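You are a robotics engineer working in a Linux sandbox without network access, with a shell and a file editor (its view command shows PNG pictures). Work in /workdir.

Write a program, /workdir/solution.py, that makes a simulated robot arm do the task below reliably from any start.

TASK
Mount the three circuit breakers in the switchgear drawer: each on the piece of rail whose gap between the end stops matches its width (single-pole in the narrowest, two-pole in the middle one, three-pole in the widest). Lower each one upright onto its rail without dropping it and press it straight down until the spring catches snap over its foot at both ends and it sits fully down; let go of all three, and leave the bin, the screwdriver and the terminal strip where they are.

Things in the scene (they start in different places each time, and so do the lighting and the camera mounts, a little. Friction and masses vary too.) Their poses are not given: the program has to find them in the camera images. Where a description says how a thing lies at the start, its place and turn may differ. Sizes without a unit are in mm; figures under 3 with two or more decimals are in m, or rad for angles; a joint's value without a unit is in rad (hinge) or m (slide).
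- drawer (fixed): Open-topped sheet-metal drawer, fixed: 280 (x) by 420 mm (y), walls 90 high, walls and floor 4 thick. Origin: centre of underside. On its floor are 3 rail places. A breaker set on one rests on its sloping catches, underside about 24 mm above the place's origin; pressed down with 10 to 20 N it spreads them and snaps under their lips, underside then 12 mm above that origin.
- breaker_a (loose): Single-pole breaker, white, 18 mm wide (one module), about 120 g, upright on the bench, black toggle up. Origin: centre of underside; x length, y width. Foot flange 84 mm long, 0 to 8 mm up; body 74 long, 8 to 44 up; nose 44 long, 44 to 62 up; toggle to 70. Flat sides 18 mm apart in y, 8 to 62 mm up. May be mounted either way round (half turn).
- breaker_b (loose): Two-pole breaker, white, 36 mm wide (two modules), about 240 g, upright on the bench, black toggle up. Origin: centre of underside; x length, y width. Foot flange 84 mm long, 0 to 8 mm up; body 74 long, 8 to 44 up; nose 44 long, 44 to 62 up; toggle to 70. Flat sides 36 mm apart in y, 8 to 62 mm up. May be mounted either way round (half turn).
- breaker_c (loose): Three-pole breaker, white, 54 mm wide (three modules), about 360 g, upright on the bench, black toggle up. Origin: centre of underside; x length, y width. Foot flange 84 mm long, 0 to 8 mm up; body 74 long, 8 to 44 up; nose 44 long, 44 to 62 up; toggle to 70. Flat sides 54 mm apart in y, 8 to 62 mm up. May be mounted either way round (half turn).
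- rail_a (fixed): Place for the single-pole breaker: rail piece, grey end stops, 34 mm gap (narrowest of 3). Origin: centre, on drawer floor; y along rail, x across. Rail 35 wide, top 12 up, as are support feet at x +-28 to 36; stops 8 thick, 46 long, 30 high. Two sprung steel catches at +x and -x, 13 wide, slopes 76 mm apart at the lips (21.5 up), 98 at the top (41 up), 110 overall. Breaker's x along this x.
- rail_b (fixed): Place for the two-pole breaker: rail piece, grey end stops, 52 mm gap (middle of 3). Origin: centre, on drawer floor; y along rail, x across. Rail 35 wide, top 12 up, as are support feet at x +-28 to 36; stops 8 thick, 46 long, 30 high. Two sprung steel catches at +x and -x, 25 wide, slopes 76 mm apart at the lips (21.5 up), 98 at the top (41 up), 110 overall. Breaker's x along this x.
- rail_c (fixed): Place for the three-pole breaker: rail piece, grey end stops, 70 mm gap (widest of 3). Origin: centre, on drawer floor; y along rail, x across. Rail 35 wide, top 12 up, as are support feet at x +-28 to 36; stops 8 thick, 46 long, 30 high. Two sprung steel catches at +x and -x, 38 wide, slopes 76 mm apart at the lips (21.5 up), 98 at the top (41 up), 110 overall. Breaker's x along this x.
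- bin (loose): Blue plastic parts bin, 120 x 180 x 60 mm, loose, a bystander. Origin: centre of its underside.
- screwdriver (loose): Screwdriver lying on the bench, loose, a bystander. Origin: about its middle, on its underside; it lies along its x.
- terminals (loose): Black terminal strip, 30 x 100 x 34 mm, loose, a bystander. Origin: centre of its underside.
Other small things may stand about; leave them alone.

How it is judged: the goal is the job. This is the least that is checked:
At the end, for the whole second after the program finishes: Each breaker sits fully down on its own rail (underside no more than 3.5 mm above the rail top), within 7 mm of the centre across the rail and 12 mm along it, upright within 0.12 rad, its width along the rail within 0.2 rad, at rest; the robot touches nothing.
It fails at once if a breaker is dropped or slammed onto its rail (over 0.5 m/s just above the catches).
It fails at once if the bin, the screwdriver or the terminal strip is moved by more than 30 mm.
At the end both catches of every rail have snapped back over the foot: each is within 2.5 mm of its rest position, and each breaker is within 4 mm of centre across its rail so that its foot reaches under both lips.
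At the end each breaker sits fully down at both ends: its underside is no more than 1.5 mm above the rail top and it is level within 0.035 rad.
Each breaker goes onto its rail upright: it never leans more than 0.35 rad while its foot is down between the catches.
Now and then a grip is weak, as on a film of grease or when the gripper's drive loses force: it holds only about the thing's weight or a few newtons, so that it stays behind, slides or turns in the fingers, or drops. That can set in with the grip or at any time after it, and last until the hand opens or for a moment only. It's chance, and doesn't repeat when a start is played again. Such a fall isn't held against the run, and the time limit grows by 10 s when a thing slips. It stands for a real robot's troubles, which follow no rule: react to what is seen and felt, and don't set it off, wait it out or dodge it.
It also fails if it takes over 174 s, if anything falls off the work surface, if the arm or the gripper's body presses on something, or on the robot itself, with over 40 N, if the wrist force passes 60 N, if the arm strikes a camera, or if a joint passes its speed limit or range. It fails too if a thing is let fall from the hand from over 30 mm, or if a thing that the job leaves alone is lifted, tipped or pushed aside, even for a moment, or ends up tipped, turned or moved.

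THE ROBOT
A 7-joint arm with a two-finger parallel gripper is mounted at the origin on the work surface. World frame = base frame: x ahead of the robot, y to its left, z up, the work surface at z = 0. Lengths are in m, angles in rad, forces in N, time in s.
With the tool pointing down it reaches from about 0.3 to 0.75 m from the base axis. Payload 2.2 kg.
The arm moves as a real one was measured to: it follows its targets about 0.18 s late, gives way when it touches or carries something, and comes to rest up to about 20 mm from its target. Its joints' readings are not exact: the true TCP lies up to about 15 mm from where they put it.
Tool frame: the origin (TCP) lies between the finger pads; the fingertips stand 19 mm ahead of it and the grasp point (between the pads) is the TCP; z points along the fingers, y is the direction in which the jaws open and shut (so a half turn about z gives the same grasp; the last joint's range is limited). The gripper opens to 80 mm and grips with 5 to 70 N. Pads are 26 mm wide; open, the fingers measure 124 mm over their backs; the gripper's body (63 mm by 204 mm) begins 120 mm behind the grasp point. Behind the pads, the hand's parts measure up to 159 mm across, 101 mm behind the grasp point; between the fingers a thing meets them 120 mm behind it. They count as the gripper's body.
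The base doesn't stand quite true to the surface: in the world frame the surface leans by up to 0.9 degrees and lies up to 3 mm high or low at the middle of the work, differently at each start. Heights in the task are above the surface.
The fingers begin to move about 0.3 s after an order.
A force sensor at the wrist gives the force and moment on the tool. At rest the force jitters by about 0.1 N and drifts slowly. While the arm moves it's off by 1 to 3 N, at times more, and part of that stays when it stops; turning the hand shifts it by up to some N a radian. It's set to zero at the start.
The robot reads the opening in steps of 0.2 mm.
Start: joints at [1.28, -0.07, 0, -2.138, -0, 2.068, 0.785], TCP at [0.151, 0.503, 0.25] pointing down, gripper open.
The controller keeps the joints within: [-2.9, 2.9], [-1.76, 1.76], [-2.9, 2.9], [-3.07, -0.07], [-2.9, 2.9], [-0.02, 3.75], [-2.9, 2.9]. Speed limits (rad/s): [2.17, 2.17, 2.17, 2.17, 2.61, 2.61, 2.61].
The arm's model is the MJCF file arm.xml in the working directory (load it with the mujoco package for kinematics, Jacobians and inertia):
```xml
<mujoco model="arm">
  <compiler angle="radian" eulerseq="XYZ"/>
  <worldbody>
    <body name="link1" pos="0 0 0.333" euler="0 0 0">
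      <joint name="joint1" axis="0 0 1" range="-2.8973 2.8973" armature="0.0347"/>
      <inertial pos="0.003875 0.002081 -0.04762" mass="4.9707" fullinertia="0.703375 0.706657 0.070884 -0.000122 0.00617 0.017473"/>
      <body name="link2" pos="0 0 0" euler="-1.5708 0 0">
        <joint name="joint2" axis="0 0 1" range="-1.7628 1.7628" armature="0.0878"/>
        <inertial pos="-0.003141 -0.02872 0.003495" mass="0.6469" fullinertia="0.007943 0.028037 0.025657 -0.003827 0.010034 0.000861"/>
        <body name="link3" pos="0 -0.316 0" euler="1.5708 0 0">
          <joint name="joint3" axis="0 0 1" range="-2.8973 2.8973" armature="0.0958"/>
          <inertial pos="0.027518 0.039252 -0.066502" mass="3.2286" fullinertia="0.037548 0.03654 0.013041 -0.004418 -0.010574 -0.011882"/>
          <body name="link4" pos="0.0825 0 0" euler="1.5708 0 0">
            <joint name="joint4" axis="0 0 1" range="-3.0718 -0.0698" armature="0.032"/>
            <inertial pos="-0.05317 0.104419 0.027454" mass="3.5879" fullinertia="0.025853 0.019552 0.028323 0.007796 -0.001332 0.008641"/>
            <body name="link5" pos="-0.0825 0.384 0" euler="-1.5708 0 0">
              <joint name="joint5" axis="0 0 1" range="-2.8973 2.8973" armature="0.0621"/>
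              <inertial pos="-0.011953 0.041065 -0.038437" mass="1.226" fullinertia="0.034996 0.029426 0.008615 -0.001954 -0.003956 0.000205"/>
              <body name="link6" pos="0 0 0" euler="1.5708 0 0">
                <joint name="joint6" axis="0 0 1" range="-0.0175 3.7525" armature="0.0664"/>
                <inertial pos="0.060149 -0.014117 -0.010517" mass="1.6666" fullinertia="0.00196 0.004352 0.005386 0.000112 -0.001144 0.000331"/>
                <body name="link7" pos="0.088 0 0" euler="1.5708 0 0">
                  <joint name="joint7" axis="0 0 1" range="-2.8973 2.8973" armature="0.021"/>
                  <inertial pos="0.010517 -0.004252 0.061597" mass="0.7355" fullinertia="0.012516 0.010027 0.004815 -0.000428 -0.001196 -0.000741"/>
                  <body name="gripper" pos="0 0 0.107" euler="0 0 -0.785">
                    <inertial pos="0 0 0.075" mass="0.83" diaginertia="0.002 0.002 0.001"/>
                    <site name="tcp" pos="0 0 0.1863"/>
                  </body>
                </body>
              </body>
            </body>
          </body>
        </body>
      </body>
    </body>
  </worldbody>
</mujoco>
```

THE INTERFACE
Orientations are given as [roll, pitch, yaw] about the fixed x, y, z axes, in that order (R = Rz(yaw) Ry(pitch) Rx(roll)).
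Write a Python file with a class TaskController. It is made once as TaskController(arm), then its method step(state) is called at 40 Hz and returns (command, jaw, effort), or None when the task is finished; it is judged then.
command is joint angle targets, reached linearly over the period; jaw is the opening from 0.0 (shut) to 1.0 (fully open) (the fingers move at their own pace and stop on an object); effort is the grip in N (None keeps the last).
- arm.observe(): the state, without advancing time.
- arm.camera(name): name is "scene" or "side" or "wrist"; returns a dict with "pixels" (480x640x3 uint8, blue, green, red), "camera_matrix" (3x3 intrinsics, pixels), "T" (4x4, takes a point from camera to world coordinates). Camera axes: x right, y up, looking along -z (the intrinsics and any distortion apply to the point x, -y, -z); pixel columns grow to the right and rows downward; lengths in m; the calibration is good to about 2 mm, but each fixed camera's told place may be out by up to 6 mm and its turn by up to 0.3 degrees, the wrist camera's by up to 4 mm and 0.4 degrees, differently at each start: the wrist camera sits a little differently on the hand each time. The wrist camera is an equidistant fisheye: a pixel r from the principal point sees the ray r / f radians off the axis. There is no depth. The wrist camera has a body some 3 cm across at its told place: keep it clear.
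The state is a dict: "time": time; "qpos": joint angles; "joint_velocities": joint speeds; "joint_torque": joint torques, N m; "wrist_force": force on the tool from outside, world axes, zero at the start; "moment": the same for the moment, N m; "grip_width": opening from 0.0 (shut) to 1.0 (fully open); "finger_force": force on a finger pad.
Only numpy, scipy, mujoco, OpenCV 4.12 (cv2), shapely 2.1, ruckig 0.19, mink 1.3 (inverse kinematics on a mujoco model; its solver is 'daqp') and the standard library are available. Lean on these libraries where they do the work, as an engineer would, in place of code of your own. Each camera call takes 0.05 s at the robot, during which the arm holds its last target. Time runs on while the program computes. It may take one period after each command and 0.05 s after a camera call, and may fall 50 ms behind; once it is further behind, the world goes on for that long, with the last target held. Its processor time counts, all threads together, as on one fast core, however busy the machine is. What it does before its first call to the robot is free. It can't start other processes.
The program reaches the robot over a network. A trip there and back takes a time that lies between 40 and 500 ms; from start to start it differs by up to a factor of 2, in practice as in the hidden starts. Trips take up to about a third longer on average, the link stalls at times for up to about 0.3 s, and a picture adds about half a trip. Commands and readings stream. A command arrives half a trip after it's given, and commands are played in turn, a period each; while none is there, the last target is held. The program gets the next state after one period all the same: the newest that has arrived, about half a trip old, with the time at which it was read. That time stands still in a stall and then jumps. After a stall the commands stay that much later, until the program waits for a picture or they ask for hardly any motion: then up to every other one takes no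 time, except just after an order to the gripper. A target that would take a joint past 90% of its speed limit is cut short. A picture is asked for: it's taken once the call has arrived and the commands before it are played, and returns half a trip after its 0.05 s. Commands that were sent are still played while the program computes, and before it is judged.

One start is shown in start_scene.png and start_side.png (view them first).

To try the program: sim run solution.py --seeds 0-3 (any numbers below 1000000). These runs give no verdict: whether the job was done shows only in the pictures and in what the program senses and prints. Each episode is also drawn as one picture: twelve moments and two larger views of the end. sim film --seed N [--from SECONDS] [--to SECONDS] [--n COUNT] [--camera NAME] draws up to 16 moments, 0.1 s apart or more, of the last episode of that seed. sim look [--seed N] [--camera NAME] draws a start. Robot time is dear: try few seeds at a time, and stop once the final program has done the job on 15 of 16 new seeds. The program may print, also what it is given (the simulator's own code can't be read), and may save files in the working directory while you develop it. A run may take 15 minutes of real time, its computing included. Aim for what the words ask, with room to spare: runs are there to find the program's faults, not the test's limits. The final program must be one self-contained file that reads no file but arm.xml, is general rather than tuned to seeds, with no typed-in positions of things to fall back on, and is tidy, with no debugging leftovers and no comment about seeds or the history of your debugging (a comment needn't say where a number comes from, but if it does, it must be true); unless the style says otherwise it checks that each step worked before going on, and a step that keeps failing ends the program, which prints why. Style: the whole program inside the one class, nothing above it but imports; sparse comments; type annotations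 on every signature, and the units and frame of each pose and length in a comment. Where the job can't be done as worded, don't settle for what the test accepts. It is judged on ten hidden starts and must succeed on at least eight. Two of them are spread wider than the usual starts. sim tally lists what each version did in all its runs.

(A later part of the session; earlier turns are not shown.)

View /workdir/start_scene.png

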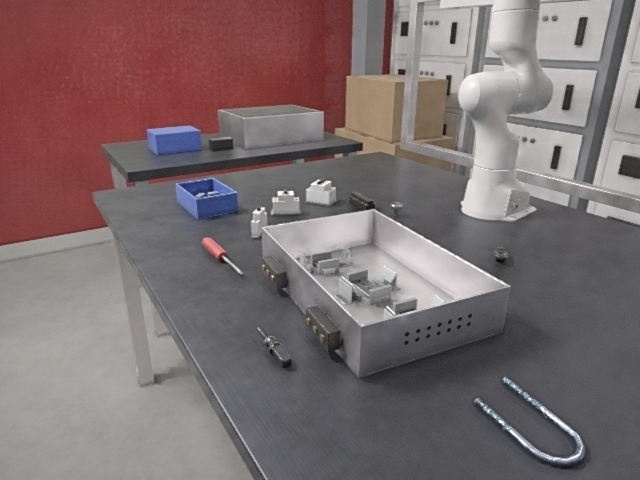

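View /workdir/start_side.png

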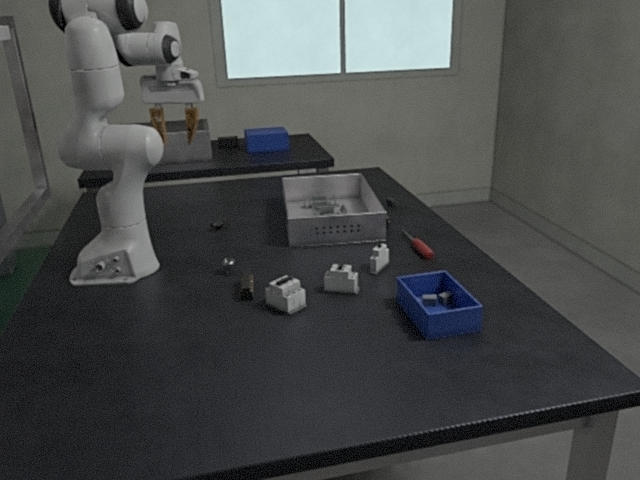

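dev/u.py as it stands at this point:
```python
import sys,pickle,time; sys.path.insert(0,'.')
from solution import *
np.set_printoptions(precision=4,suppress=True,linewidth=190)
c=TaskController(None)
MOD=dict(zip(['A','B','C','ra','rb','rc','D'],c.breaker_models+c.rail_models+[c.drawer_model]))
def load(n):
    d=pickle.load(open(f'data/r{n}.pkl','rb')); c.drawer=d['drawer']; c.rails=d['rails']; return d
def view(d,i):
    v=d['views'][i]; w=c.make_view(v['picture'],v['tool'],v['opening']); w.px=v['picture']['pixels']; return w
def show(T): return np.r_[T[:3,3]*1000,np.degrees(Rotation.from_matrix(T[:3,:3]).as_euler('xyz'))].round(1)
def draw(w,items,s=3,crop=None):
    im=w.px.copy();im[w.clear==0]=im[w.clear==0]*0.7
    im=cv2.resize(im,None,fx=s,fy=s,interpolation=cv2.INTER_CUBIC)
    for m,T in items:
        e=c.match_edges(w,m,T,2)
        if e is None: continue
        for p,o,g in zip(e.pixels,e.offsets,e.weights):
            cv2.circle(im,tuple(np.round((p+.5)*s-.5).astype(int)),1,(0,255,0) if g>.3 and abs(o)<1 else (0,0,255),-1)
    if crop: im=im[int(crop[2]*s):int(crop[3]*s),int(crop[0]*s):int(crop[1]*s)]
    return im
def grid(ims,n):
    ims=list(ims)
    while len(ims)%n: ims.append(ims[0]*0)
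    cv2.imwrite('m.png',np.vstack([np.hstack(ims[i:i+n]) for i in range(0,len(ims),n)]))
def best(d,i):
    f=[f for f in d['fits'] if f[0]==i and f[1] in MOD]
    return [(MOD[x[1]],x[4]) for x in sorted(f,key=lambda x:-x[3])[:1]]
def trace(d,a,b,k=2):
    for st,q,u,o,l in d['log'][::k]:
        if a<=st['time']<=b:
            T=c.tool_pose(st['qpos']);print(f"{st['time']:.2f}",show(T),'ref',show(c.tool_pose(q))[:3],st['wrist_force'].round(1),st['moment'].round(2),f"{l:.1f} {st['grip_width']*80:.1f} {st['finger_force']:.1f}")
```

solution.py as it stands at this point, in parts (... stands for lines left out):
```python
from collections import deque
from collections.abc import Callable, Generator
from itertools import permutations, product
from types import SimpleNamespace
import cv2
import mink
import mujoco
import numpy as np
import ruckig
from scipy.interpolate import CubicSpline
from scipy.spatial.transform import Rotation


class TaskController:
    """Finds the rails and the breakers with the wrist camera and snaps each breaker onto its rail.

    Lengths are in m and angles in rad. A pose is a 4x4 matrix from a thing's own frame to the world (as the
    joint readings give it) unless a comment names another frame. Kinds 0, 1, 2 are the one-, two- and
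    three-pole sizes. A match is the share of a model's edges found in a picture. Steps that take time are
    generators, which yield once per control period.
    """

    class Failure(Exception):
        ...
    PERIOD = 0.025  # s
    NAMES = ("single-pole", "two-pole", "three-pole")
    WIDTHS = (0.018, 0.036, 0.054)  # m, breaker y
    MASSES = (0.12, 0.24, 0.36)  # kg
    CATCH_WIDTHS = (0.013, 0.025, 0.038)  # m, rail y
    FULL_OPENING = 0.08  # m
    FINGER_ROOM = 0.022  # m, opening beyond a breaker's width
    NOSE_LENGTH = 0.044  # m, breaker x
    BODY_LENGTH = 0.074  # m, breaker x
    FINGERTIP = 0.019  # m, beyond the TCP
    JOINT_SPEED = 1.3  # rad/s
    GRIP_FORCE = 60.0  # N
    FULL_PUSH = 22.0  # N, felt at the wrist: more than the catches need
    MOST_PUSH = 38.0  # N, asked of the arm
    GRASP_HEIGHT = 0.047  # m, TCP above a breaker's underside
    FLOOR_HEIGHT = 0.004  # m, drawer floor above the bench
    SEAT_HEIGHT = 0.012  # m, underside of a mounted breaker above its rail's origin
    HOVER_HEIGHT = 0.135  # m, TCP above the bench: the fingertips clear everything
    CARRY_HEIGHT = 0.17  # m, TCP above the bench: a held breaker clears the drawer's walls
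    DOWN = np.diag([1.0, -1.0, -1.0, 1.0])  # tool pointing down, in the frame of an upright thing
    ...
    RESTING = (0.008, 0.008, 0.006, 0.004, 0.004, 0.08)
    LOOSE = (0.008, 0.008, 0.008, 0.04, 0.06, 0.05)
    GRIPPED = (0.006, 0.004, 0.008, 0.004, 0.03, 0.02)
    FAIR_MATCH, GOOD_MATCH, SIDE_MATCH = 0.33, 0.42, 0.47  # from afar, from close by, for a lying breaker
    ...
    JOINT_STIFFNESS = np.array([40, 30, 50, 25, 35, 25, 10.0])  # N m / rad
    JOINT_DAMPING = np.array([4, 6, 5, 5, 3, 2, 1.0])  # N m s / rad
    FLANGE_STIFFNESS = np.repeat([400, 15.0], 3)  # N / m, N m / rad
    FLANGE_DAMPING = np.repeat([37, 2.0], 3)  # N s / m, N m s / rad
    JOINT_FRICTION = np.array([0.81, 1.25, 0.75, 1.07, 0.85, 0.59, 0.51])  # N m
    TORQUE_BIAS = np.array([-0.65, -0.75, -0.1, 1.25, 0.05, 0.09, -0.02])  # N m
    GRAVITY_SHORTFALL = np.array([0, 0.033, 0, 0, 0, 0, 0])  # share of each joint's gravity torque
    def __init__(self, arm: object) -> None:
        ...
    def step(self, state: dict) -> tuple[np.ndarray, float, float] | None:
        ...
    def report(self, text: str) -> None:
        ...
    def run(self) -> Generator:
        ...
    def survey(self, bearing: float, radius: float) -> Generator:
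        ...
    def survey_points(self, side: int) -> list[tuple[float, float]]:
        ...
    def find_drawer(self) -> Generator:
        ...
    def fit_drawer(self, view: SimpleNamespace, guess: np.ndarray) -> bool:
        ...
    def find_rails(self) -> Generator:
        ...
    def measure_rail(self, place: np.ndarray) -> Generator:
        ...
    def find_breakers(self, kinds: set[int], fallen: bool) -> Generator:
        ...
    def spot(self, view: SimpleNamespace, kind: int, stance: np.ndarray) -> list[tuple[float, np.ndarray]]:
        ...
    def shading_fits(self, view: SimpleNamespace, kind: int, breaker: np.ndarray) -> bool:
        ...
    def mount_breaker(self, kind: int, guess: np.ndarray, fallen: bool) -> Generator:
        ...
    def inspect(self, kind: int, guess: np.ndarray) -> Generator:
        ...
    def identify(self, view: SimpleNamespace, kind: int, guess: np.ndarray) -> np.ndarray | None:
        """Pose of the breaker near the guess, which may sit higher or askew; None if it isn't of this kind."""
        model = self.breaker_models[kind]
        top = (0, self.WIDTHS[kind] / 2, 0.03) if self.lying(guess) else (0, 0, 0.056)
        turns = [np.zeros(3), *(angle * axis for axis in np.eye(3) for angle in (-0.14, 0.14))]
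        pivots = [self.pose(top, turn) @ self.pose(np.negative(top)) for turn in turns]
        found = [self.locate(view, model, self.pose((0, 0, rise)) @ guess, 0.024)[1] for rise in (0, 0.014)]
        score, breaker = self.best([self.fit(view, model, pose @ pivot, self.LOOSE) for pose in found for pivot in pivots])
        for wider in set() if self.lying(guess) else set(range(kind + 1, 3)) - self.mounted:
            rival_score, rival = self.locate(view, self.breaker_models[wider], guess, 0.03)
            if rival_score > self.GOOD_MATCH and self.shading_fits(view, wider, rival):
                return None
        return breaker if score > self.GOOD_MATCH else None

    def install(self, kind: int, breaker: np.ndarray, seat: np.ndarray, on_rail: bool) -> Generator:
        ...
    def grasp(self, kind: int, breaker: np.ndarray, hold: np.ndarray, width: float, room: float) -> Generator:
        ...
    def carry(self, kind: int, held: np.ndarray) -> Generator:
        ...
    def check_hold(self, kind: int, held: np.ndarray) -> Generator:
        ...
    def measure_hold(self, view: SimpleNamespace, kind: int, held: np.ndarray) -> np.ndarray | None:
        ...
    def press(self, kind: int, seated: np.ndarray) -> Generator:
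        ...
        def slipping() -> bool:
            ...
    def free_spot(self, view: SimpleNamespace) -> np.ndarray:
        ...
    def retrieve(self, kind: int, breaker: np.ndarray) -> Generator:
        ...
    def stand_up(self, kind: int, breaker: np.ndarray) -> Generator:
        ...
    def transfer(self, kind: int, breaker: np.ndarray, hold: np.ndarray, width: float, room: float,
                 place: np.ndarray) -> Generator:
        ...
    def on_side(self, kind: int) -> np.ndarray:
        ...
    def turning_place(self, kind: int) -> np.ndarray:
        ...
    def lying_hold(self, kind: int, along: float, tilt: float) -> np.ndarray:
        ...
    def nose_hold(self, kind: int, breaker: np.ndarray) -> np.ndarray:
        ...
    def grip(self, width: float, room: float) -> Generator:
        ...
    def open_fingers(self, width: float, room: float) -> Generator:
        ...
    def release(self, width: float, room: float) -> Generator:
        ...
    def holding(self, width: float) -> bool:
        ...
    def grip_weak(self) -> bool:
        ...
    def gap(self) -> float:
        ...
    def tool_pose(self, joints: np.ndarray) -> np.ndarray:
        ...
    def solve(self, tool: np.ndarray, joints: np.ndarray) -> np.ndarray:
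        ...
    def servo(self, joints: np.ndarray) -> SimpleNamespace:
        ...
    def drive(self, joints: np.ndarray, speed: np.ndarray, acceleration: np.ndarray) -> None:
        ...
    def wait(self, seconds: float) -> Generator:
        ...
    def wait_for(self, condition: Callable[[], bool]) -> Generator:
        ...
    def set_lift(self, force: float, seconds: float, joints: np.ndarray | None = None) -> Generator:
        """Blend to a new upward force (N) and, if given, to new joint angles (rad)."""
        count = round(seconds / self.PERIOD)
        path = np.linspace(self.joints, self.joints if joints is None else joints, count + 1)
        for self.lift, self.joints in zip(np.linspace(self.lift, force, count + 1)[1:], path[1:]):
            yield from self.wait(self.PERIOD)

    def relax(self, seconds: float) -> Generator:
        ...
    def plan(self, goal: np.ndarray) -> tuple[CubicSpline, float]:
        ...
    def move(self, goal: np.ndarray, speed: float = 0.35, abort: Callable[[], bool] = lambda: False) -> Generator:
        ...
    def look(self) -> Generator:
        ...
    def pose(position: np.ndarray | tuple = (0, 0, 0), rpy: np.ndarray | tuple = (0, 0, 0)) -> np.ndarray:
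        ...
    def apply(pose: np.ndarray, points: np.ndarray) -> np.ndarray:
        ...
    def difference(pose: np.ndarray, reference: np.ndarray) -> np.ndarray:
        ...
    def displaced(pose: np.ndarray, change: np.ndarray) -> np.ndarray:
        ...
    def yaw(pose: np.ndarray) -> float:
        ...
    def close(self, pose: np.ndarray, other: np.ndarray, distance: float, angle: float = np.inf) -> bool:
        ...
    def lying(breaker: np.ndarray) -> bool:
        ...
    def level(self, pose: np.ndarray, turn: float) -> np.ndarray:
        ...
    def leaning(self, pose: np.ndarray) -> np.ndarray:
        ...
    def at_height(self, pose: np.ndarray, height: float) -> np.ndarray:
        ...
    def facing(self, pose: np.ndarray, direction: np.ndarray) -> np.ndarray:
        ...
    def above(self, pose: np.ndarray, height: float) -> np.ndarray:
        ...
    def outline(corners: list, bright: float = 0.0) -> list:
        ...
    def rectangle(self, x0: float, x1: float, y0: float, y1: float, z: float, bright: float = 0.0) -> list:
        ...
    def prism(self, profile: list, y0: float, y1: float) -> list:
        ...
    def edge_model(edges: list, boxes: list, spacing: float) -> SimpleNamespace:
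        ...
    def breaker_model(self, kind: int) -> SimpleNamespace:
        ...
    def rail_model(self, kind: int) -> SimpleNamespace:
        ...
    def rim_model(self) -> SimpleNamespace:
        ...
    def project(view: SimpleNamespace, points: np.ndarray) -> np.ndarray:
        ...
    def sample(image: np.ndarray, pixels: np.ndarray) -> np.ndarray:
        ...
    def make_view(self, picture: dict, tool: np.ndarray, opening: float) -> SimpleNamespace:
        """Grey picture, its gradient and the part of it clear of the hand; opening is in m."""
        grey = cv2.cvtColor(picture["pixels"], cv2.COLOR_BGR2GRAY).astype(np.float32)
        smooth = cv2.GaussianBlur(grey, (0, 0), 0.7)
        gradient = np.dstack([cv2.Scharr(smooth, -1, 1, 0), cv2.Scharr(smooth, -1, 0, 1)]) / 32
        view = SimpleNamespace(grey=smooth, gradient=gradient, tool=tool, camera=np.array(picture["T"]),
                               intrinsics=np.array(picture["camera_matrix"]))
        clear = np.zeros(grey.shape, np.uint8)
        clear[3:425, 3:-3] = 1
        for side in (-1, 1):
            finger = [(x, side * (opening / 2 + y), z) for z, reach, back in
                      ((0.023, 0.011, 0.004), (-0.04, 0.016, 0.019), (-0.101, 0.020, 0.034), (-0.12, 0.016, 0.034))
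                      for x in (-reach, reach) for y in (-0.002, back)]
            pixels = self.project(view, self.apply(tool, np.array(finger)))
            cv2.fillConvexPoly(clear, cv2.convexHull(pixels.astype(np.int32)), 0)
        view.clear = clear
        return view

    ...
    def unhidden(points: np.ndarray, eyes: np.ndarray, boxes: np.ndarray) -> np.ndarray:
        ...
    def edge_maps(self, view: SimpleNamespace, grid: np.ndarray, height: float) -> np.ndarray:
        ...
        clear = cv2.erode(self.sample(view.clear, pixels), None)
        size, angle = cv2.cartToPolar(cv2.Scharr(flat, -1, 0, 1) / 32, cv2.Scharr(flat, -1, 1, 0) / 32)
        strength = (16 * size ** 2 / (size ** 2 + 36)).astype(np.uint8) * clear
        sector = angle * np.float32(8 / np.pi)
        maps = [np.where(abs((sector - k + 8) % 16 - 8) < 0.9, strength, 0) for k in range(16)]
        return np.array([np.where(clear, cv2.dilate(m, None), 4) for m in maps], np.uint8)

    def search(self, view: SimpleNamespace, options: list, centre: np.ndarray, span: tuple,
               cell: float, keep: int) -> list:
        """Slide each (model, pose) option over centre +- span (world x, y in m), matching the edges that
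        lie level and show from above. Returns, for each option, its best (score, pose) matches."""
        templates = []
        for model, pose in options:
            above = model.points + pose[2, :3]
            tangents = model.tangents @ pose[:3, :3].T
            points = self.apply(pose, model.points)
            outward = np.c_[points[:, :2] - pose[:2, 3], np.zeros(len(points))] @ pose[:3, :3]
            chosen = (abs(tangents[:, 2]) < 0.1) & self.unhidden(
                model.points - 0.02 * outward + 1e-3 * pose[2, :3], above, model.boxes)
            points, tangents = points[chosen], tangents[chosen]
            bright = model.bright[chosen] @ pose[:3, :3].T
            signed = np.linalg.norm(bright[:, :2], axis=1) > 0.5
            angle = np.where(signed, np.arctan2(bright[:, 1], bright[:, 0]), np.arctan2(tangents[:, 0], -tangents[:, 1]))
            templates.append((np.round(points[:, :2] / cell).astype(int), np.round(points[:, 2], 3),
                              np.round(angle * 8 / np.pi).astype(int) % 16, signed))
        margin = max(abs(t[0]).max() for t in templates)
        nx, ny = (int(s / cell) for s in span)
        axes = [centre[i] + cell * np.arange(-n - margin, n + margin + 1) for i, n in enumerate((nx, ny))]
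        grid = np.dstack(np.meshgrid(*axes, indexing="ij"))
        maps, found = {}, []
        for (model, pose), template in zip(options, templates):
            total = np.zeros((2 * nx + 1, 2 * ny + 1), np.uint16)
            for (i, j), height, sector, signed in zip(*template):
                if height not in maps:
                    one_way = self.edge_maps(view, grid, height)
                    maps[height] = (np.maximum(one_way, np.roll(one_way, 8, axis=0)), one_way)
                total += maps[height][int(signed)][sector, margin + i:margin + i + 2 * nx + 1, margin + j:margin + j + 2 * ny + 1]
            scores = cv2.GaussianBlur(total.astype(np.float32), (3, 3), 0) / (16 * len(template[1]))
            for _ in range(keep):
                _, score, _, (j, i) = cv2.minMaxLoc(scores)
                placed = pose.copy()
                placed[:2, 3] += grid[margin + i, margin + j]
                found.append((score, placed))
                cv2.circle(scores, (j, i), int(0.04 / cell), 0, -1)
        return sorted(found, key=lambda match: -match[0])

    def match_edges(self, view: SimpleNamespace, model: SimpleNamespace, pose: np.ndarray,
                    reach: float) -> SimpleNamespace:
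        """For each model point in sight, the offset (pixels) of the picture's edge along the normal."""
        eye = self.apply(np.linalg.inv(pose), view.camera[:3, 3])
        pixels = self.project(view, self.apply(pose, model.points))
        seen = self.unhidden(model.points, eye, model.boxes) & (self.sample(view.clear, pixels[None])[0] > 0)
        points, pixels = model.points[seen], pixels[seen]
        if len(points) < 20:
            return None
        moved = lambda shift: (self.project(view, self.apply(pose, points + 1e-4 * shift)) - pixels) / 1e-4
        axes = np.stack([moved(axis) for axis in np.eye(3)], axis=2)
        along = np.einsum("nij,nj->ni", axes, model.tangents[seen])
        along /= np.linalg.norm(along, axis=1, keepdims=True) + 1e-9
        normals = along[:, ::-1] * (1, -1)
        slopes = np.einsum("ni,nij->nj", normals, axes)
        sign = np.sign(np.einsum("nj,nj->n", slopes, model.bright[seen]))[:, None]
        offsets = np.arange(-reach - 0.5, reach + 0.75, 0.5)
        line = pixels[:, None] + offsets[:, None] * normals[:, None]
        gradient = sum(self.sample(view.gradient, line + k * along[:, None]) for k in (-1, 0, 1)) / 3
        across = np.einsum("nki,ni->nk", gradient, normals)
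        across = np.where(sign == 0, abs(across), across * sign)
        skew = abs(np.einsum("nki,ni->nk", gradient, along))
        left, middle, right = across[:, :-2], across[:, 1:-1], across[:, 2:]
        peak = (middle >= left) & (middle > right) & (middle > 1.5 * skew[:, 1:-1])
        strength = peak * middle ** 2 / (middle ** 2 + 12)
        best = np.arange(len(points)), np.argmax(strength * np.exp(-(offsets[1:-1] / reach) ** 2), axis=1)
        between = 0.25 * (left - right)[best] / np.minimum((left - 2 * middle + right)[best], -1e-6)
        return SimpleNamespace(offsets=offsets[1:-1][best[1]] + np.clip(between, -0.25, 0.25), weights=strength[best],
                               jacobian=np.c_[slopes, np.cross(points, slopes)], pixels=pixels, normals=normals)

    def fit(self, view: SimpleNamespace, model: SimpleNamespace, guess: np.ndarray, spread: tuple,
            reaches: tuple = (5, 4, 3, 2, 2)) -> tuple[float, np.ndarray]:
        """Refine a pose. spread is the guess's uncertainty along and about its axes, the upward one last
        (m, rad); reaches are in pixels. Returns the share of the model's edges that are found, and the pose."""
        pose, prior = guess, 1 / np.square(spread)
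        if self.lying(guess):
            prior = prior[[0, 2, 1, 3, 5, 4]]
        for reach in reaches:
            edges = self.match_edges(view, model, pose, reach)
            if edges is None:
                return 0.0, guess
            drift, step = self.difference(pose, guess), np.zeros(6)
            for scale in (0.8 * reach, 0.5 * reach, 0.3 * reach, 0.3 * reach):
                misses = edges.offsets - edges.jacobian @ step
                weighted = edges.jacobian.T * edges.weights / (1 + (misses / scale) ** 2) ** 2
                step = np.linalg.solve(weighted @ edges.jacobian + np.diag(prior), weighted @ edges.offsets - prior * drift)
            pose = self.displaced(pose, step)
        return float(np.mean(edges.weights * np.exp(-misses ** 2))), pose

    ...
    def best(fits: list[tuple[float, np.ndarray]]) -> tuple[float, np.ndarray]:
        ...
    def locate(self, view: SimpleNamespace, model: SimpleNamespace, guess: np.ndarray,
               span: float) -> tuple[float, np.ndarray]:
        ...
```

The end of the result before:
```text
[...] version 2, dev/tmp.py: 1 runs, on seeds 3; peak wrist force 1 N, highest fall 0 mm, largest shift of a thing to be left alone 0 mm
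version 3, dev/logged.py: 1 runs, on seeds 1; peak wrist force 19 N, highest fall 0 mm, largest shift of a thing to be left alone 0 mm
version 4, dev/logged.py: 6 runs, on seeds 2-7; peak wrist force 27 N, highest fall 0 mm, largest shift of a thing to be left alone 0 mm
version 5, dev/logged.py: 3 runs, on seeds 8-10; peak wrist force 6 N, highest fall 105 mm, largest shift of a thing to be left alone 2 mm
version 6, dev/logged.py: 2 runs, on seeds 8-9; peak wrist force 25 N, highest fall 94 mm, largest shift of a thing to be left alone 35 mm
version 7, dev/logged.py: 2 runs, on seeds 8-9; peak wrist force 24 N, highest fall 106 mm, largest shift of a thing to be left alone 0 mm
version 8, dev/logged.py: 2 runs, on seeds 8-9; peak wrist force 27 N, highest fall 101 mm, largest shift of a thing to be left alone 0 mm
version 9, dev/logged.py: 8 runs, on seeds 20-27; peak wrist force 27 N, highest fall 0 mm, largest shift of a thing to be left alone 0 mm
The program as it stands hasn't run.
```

```bash
cd /workdir && sed -n 232,262p solution.py; cat dev/wrap.txt; cat dev/bench2.py; cp solution.py dev/sol_before_tidy.py
```

```text
    def shading_fits(self, view: SimpleNamespace, kind: int, breaker: np.ndarray) -> bool:
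        """Edges can match by chance: a lying breaker must also show a blank side, and each pole of an
        upright one a white nose on both sides of a dark toggle."""
        half = self.WIDTHS[kind] / 2
        if self.lying(breaker):
            face = np.array([[(x, half, z) for x in np.linspace(-0.028, 0.028, 15)] for z in np.linspace(0.016, 0.037, 7)])
            slope = np.linalg.norm(self.sample(view.gradient, self.project(view, self.apply(breaker, face))), axis=2)
            return np.mean(slope < 3) > 0.85
        poles = np.array([[(0, y, 0.07), (-0.016, y, 0.062), (0.016, y, 0.062)] for y in np.arange(0.009 - half, half, 0.018)])
        grey = self.sample(view.grey, self.project(view, self.apply(breaker, poles)))
        contrast = grey[:, 1:] - grey[:, :1]
        return contrast.min() > max(15, 0.3 * contrast.max())

    def mount_breaker(self, kind: int, guess: np.ndarray, fallen: bool) -> Generator:
        """Look at the breaker and do what it needs next, until it is seen seated. False if it is lost."""
        name = self.NAMES[kind]
        seat = self.rails[kind] @ self.pose((0, 0, self.SEAT_HEIGHT))
        pressed = False
        for attempt in range(8):
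            breaker = yield from self.inspect(kind, guess)
            if breaker is None:
                self.report(f"the {name} is not where it was expected")
                self.mistaken = self.mistaken + [(kind, guess)] if attempt == 0 else []
                return False
            off = self.difference(self.facing(breaker, seat[:3, 0]), seat)
            if pressed and (abs(off) < (0.004, 0.01, 0.005, 0.05, 0.035, 0.15)).all():
                self.report(f"the {name} is seated, {np.round(1000 * off[:3], 1)} mm from its place")
                return True
            on_rail = (abs(off) < (0.008, 0.01, 0.02, 0.15, 0.25, 0.15)).all()
            # One that has fallen, or can't be got hold of, may have too little room at its sides.
            hemmed_in = not on_rail and (fallen or attempt > 2)

import pickle as _pk, os as _os
_Base = TaskController
class TaskController(_Base):
    def __init__(s, arm):
        super().__init__(arm); s._log=[]; s._views=[]; s._fits=[]; s._text=[]
    def make_view(s, picture, tool, opening):
        v=super().make_view(picture,tool,opening); v.index=len(s._views)
        s._views.append(dict(picture=picture,tool=tool,opening=opening,state=s.state,joints=s.joints.copy())); return v
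    def fit(s, view, model, *a, **k):
        r=super().fit(view,model,*a,**k)
        name=[n for n,m in zip(['A','B','C','ra','rb','rc','D'],s.breaker_models+s.rail_models+[s.drawer_model]) if m is model]
        s._fits.append((view.index,name[0] if name else '?',a[0],r[0],r[1])); return r
    def report(s,t):
        s._text.append((s.state['time'],len(s._views)-1,t)); super().report(f'[{len(s._views)-1}] '+t)
    def _save(s):
        n=len(_os.listdir('data')); _pk.dump(dict(log=s._log,views=s._views,fits=s._fits,text=s._text,drawer=s.drawer,rails=s.rails),open(f'data/r{n}.pkl','wb')); print('saved',n)
    def step(s, st):
        try: r=super().step(st)
        except Exception:
            import traceback; print(traceback.format_exc()); r=None
        if r is None: s._save()
        else:
            s._log.append((st,s.joints.copy(),s.command.copy(),s.opening,s.lift))
            if st['time']>168 and not hasattr(s,'_sv'): s._sv=1; s._save()
        return r
import sys; sys.path.insert(0,'dev')
from bench import *
for n in RUNS:
    d=load(n);V=d['views'];out=[]
    for i in range(2,len(V)-1):
        F=[f for f in d['fits'] if f[0]==i]
        if len(F)!=20 or len({f[1] for f in F})!=1 or abs(V[i]['opening']-c.WIDTHS['ABC'.index(F[0][1])])>.006: continue
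        k='ABC'.index(F[0][1]);held=np.linalg.inv(V[i]['tool'])@F[0][2];w=view(d,i)
        h=c.measure_hold(w,k,held);out.append(None if h is None else (c.difference(h,held)*[1e3,1e3,1e3,57,57,57]).round(0)[[0,1,2,4]].astype(int).tolist())
    print(n,out)
    for i in (8,0):
        w=view(d,i);c.sightings={};o=[]
        for k in (2,1,0):
            m=c.spot(w,k,c.drawer)
            if m: s,T=c.best(m);c.sightings[k]=T;o.append((k,round(s,2),show(T)[:2].tolist(),len(m),sorted({round(x[0],2) for x in m if not c.close(x[1],T,.02)})))
        print('    ',i,o)
d=load(24);c.sightings={}
T=c.identify(view(d,14),0,d['rails'][0]@c.pose((0,0,.012)));print(T is not None and show(np.linalg.inv(d['rails'][0])@T))
print(c.identify(view(d,20),0,[f for f in d['fits'] if f[0]==20][0][4]))
print([(round(s,2),show(T)) for s,T in c.spot(view(d,16),0,c.drawer)])
```

```bash
cd /workdir && python - <<'EOF'
s=open('solution.py').read()
def rep(a,b):
    global s
    assert s.count(a)==1,(s.count(a),a)
    s=s.replace(a,b)
rep('''            face = np.array([[(x, half, z) for x in np.linspace(-0.028, 0.028, 15)] for z in np.linspace(0.016, 0.037, 7)])
''','''            face = np.array([[(x, half, z) for x in np.linspace(-0.028, 0.028, 15)]
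                             for z in np.linspace(0.016, 0.037, 7)])  # m, breaker frame
''')
rep('''        poles = np.array([[(0, y, 0.07), (-0.016, y, 0.062), (0.016, y, 0.062)] for y in np.arange(0.009 - half, half, 0.018)])
''','''        poles = np.array([[(0, y, 0.07), (-0.016, y, 0.062), (0.016, y, 0.062)]
                          for y in np.arange(0.009 - half, half, 0.018)])  # m, breaker frame
''')
rep('''            off = self.difference(self.facing(breaker, seat[:3, 0]), seat)
''','''            off = self.difference(self.facing(breaker, seat[:3, 0]), seat)  # m and rad, rail frame
''')
rep('''        top = (0, self.WIDTHS[kind] / 2, 0.03) if self.lying(guess) else (0, 0, 0.056)
''','''        top = (0, self.WIDTHS[kind] / 2, 0.03) if self.lying(guess) else (0, 0, 0.056)  # m, breaker frame
''')
rep('''        score, breaker = self.best([self.fit(view, model, pose @ pivot, self.LOOSE) for pose in found for pivot in pivots])
        for wider in set() if self.lying(guess) else set(range(kind + 1, 3)) - self.mounted:
            rival_score, rival = self.locate(view, self.breaker_models[wider], guess, 0.03)
            if rival_score > self.GOOD_MATCH and self.shading_fits(view, wider, rival):
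                return None
        return breaker if score > self.GOOD_MATCH else None
''','''        fits = [self.fit(view, model, pose @ pivot, self.LOOSE) for pose, pivot in product(found, pivots)]
        score, breaker = self.best(fits)
        if not self.lying(guess) and self.part_of_wider(view, kind, guess):
            return None
        return breaker if score > self.GOOD_MATCH else None

    def part_of_wider(self, view: SimpleNamespace, kind: int, guess: np.ndarray) -> bool:
        """Whether what stands at the guess is in truth a wider breaker."""
        for wider in set(range(kind + 1, 3)) - self.mounted:
            score, rival = self.locate(view, self.breaker_models[wider], guess, 0.03)
            if score > self.GOOD_MATCH and self.shading_fits(view, wider, rival):
                return True
        return False
''')
rep('''        count = round(seconds / self.PERIOD)
        path = np.linspace(self.joints, self.joints if joints is None else joints, count + 1)
        for self.lift, self.joints in zip(np.linspace(self.lift, force, count + 1)[1:], path[1:]):
            yield from self.wait(self.PERIOD)
''','''        for remaining in range(round(seconds / self.PERIOD), 0, -1):
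            self.lift += (force - self.lift) / remaining
            if joints is not None:
                self.joints = self.joints + (joints - self.joints) / remaining
            yield from self.wait(self.PERIOD)
''')
rep('''        clear[3:425, 3:-3] = 1
        for side in (-1, 1):
            finger =''','''        clear[3:425, 3:-3] = 1  # the gripper's body fills the bottom rows
        for side in (-1, 1):
            # Corners of a finger's cross-sections, in m in the tool frame.
            finger =''')
a=s.index("    def search(self"); b=s.index("    def match_edges")
s=s[:a]+'''    def template(self, model: SimpleNamespace, pose: np.ndarray, cell: float) -> SimpleNamespace:
        """The model's edge points that lie level and show from above, on a world grid of this cell size (m)."""
        points, tangents = self.apply(pose, model.points), model.tangents @ pose[:3, :3].T
        up = pose[2, :3]
        outward = np.c_[points[:, :2] - pose[:2, 3], np.zeros(len(points))] @ pose[:3, :3]
        uncovered = self.unhidden(model.points - 0.02 * outward + 1e-3 * up, model.points + up, model.boxes)
        chosen = uncovered & (abs(tangents[:, 2]) < 0.1)
        points, tangents, bright = points[chosen], tangents[chosen], model.bright[chosen] @ pose[:3, :3].T
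        signed = np.linalg.norm(bright[:, :2], axis=1) > 0.5
        angles = np.where(signed, np.arctan2(bright[:, 1], bright[:, 0]), np.arctan2(tangents[:, 0], -tangents[:, 1]))
        return SimpleNamespace(cells=np.round(points[:, :2] / cell).astype(int), heights=np.round(points[:, 2], 3),
                               sectors=np.round(angles * 8 / np.pi).astype(int) % 16, signed=signed)

    def search(self, view: SimpleNamespace, options: list, centre: np.ndarray, span: tuple,
               cell: float, keep: int) -> list[tuple[float, np.ndarray]]:
        """Slide each (model, pose) option over centre +- span (world x, y in m) in steps of cell (m).
        Returns the keep best (score, pose) of every option, the best of all first."""
        templates = [self.template(model, pose, cell) for model, pose in options]
        margin = max(abs(template.cells).max() for template in templates)
        halves = [int(length / cell) for length in span]
        rows, columns = (2 * half + 1 for half in halves)
        axes = [middle + cell * np.arange(-half - margin, half + margin + 1) for middle, half in zip(centre, halves)]
        grid = np.dstack(np.meshgrid(*axes, indexing="ij"))
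        maps, found = {}, []
        for (_, pose), template in zip(options, templates):
            total = np.zeros((rows, columns), np.uint16)
            for (i, j), height, sector, signed in zip(template.cells + margin, template.heights,
                                                      template.sectors, template.signed):
                if height not in maps:
                    one_way = self.edge_maps(view, grid, height)
                    maps[height] = (np.maximum(one_way, np.roll(one_way, 8, axis=0)), one_way)
                total += maps[height][int(signed)][sector, i:i + rows, j:j + columns]
            scores = cv2.GaussianBlur(total.astype(np.float32), (3, 3), 0) / (16 * len(template.cells))
            for _ in range(keep):
                _, score, _, (j, i) = cv2.minMaxLoc(scores)
                found.append((score, self.pose((*grid[margin + i, margin + j], 0)) @ pose))
                cv2.circle(scores, (j, i), int(0.04 / cell), 0, -1)
        return sorted(found, key=lambda match: -match[0])

'''+s[b:]
rep('''                    reach: float) -> SimpleNamespace:
        """For each model point in sight, the offset (pixels) of the picture's edge along the normal."""''','''                    reach: float) -> SimpleNamespace | None:
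        """For each model point in sight, the offset (pixels) of the picture's edge along the normal.
        None if too little of the model is in sight."""''')
rep('''        moved = lambda shift: (self.project(view, self.apply(pose, points + 1e-4 * shift)) - pixels) / 1e-4
        axes = np.stack([moved(axis) for axis in np.eye(3)], axis=2)
''','''        nudged = self.project(view, self.apply(pose, points[:, None] + 1e-4 * np.eye(3)))
        axes = (nudged - pixels[:, None]).swapaxes(1, 2) / 1e-4  # pixels per m along the model's axes
''')
rep('''jacobian=np.c_[slopes, np.cross(points, slopes)], pixels=pixels, normals=normals)''','''jacobian=np.c_[slopes, np.cross(points, slopes)])''')
rep('''                step = np.linalg.solve(weighted @ edges.jacobian + np.diag(prior), weighted @ edges.offsets - prior * drift)
''','''                step = np.linalg.solve(weighted @ edges.jacobian + np.diag(prior),
                                       weighted @ edges.offsets - prior * drift)
''')
rep('''    Lengths are in m and angles in rad. A pose''','''    Lengths are in m and angles in rad. A pose''')
open('solution.py','w').write(s)

u=open('dev/u.py').read()
u=u.replace("for p,o,g in zip(e.pixels,e.offsets,e.weights):","eye=c.apply(np.linalg.inv(T),w.camera[:3,3]);px=c.project(w,c.apply(T,m.points));px=px[c.unhidden(m.points,eye,m.boxes)&(c.sample(w.clear,px[None])[0]>0)]\n        for p,o,g in zip(px,e.offsets,e.weights):")
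open('dev/u.py','w').write(u)
EOF
awk 'length>120{print FILENAME": "FNR}' solution.py; time python dev/bench2.py | tail -25
```

```text
     0 []
22 [[0, -1, 0, 0], [0, 0, -1, 0], [0, 0, -1, -1], [0, 0, 0, 0], [0, -2, 0, 0], [0, 0, -1, 0]]
     8 [(2, 0.55, [451.6, -216.9], 4, []), (1, 0.6, [493.6, -360.1], 5, []), (0, 0.54, [590.9, -293.7], 4, [])]
     0 []
23 [[0, -2, 0, 0], [0, 0, -1, 0], [0, 0, 0, 0], [0, 0, 0, -1], [0, 0, 0, 0], [0, 0, 0, 0]]
     8 [(2, 0.42, [461.0, -369.7], 3, []), (1, 0.46, [405.0, -264.8], 4, []), (0, 0.51, [565.5, -332.9], 4, [])]
     0 []
24 [[0, -2, -1, 0], [0, 0, 0, 0]]
     8 [(2, 0.42, [575.5, -130.9], 4, []), (1, 0.58, [381.0, -473.0], 5, []), (0, 0.46, [525.4, -266.8], 4, [])]
     0 []
25 [[0, 1, 0, 0], [0, 0, -1, -1], [0, -2, 0, 0], [0, 0, -1, -1], [0, -3, 0, 0], [0, 0, -2, -1]]
     8 [(2, 0.47, [479.9, -203.2], 5, []), (1, 0.64, [658.6, -210.8], 5, []), (0, 0.58, [551.0, -457.0], 6, [0.34])]
     0 []
26 [[-1, 3, 0, 0], [0, 0, -1, 0], [0, -2, 0, 0], [0, 0, -1, 0], [0, -3, 0, 0], [0, 0, -1, 0]]
     8 [(2, 0.55, [602.5, -338.3], 3, []), (1, 0.53, [398.3, -285.4], 4, []), (0, 0.56, [566.9, -254.7], 4, [])]
     0 []
27 [[0, 0, 0, 0], [0, 0, -2, -1], [0, -1, 0, 0], [0, 0, -1, 0], [0, -2, 0, 0], [0, 0, -1, 0]]
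     8 [(2, 0.54, [418.4, -330.1], 4, []), (1, 0.51, [414.2, -478.8], 5, []), (0, 0.52, [548.1, -291.3], 5, [])]
     0 []
28 [[0, -3, -1, 0], [0, 0, -2, -1], [0, -2, 0, 0], [0, 0, -2, 0], [0, -3, 0, 0], [0, 0, -1, -1]]
     8 [(2, 0.52, [547.2, -334.1], 4, []), (1, 0.55, [406.0, -394.6], 5, []), (0, 0.57, [533.4, -112.6], 5, [])]
     0 []
[ 1.4 -5.8 27.9  0.1 -7.2  0.1]
None
[(0.38, array([499.2, 302.5,   6.5,  -1. ,  -0.4, -10.4])), (0.38, array([499. , 302.5,   6.6,   0.9,   0.4, 169.3])), (0.37, array([494.4, 303.3,   6.9,  -1. ,  -0.4,  -9.9]))]

real	0m49.209s
user	0m49.259s
sys	0m0.293s
```

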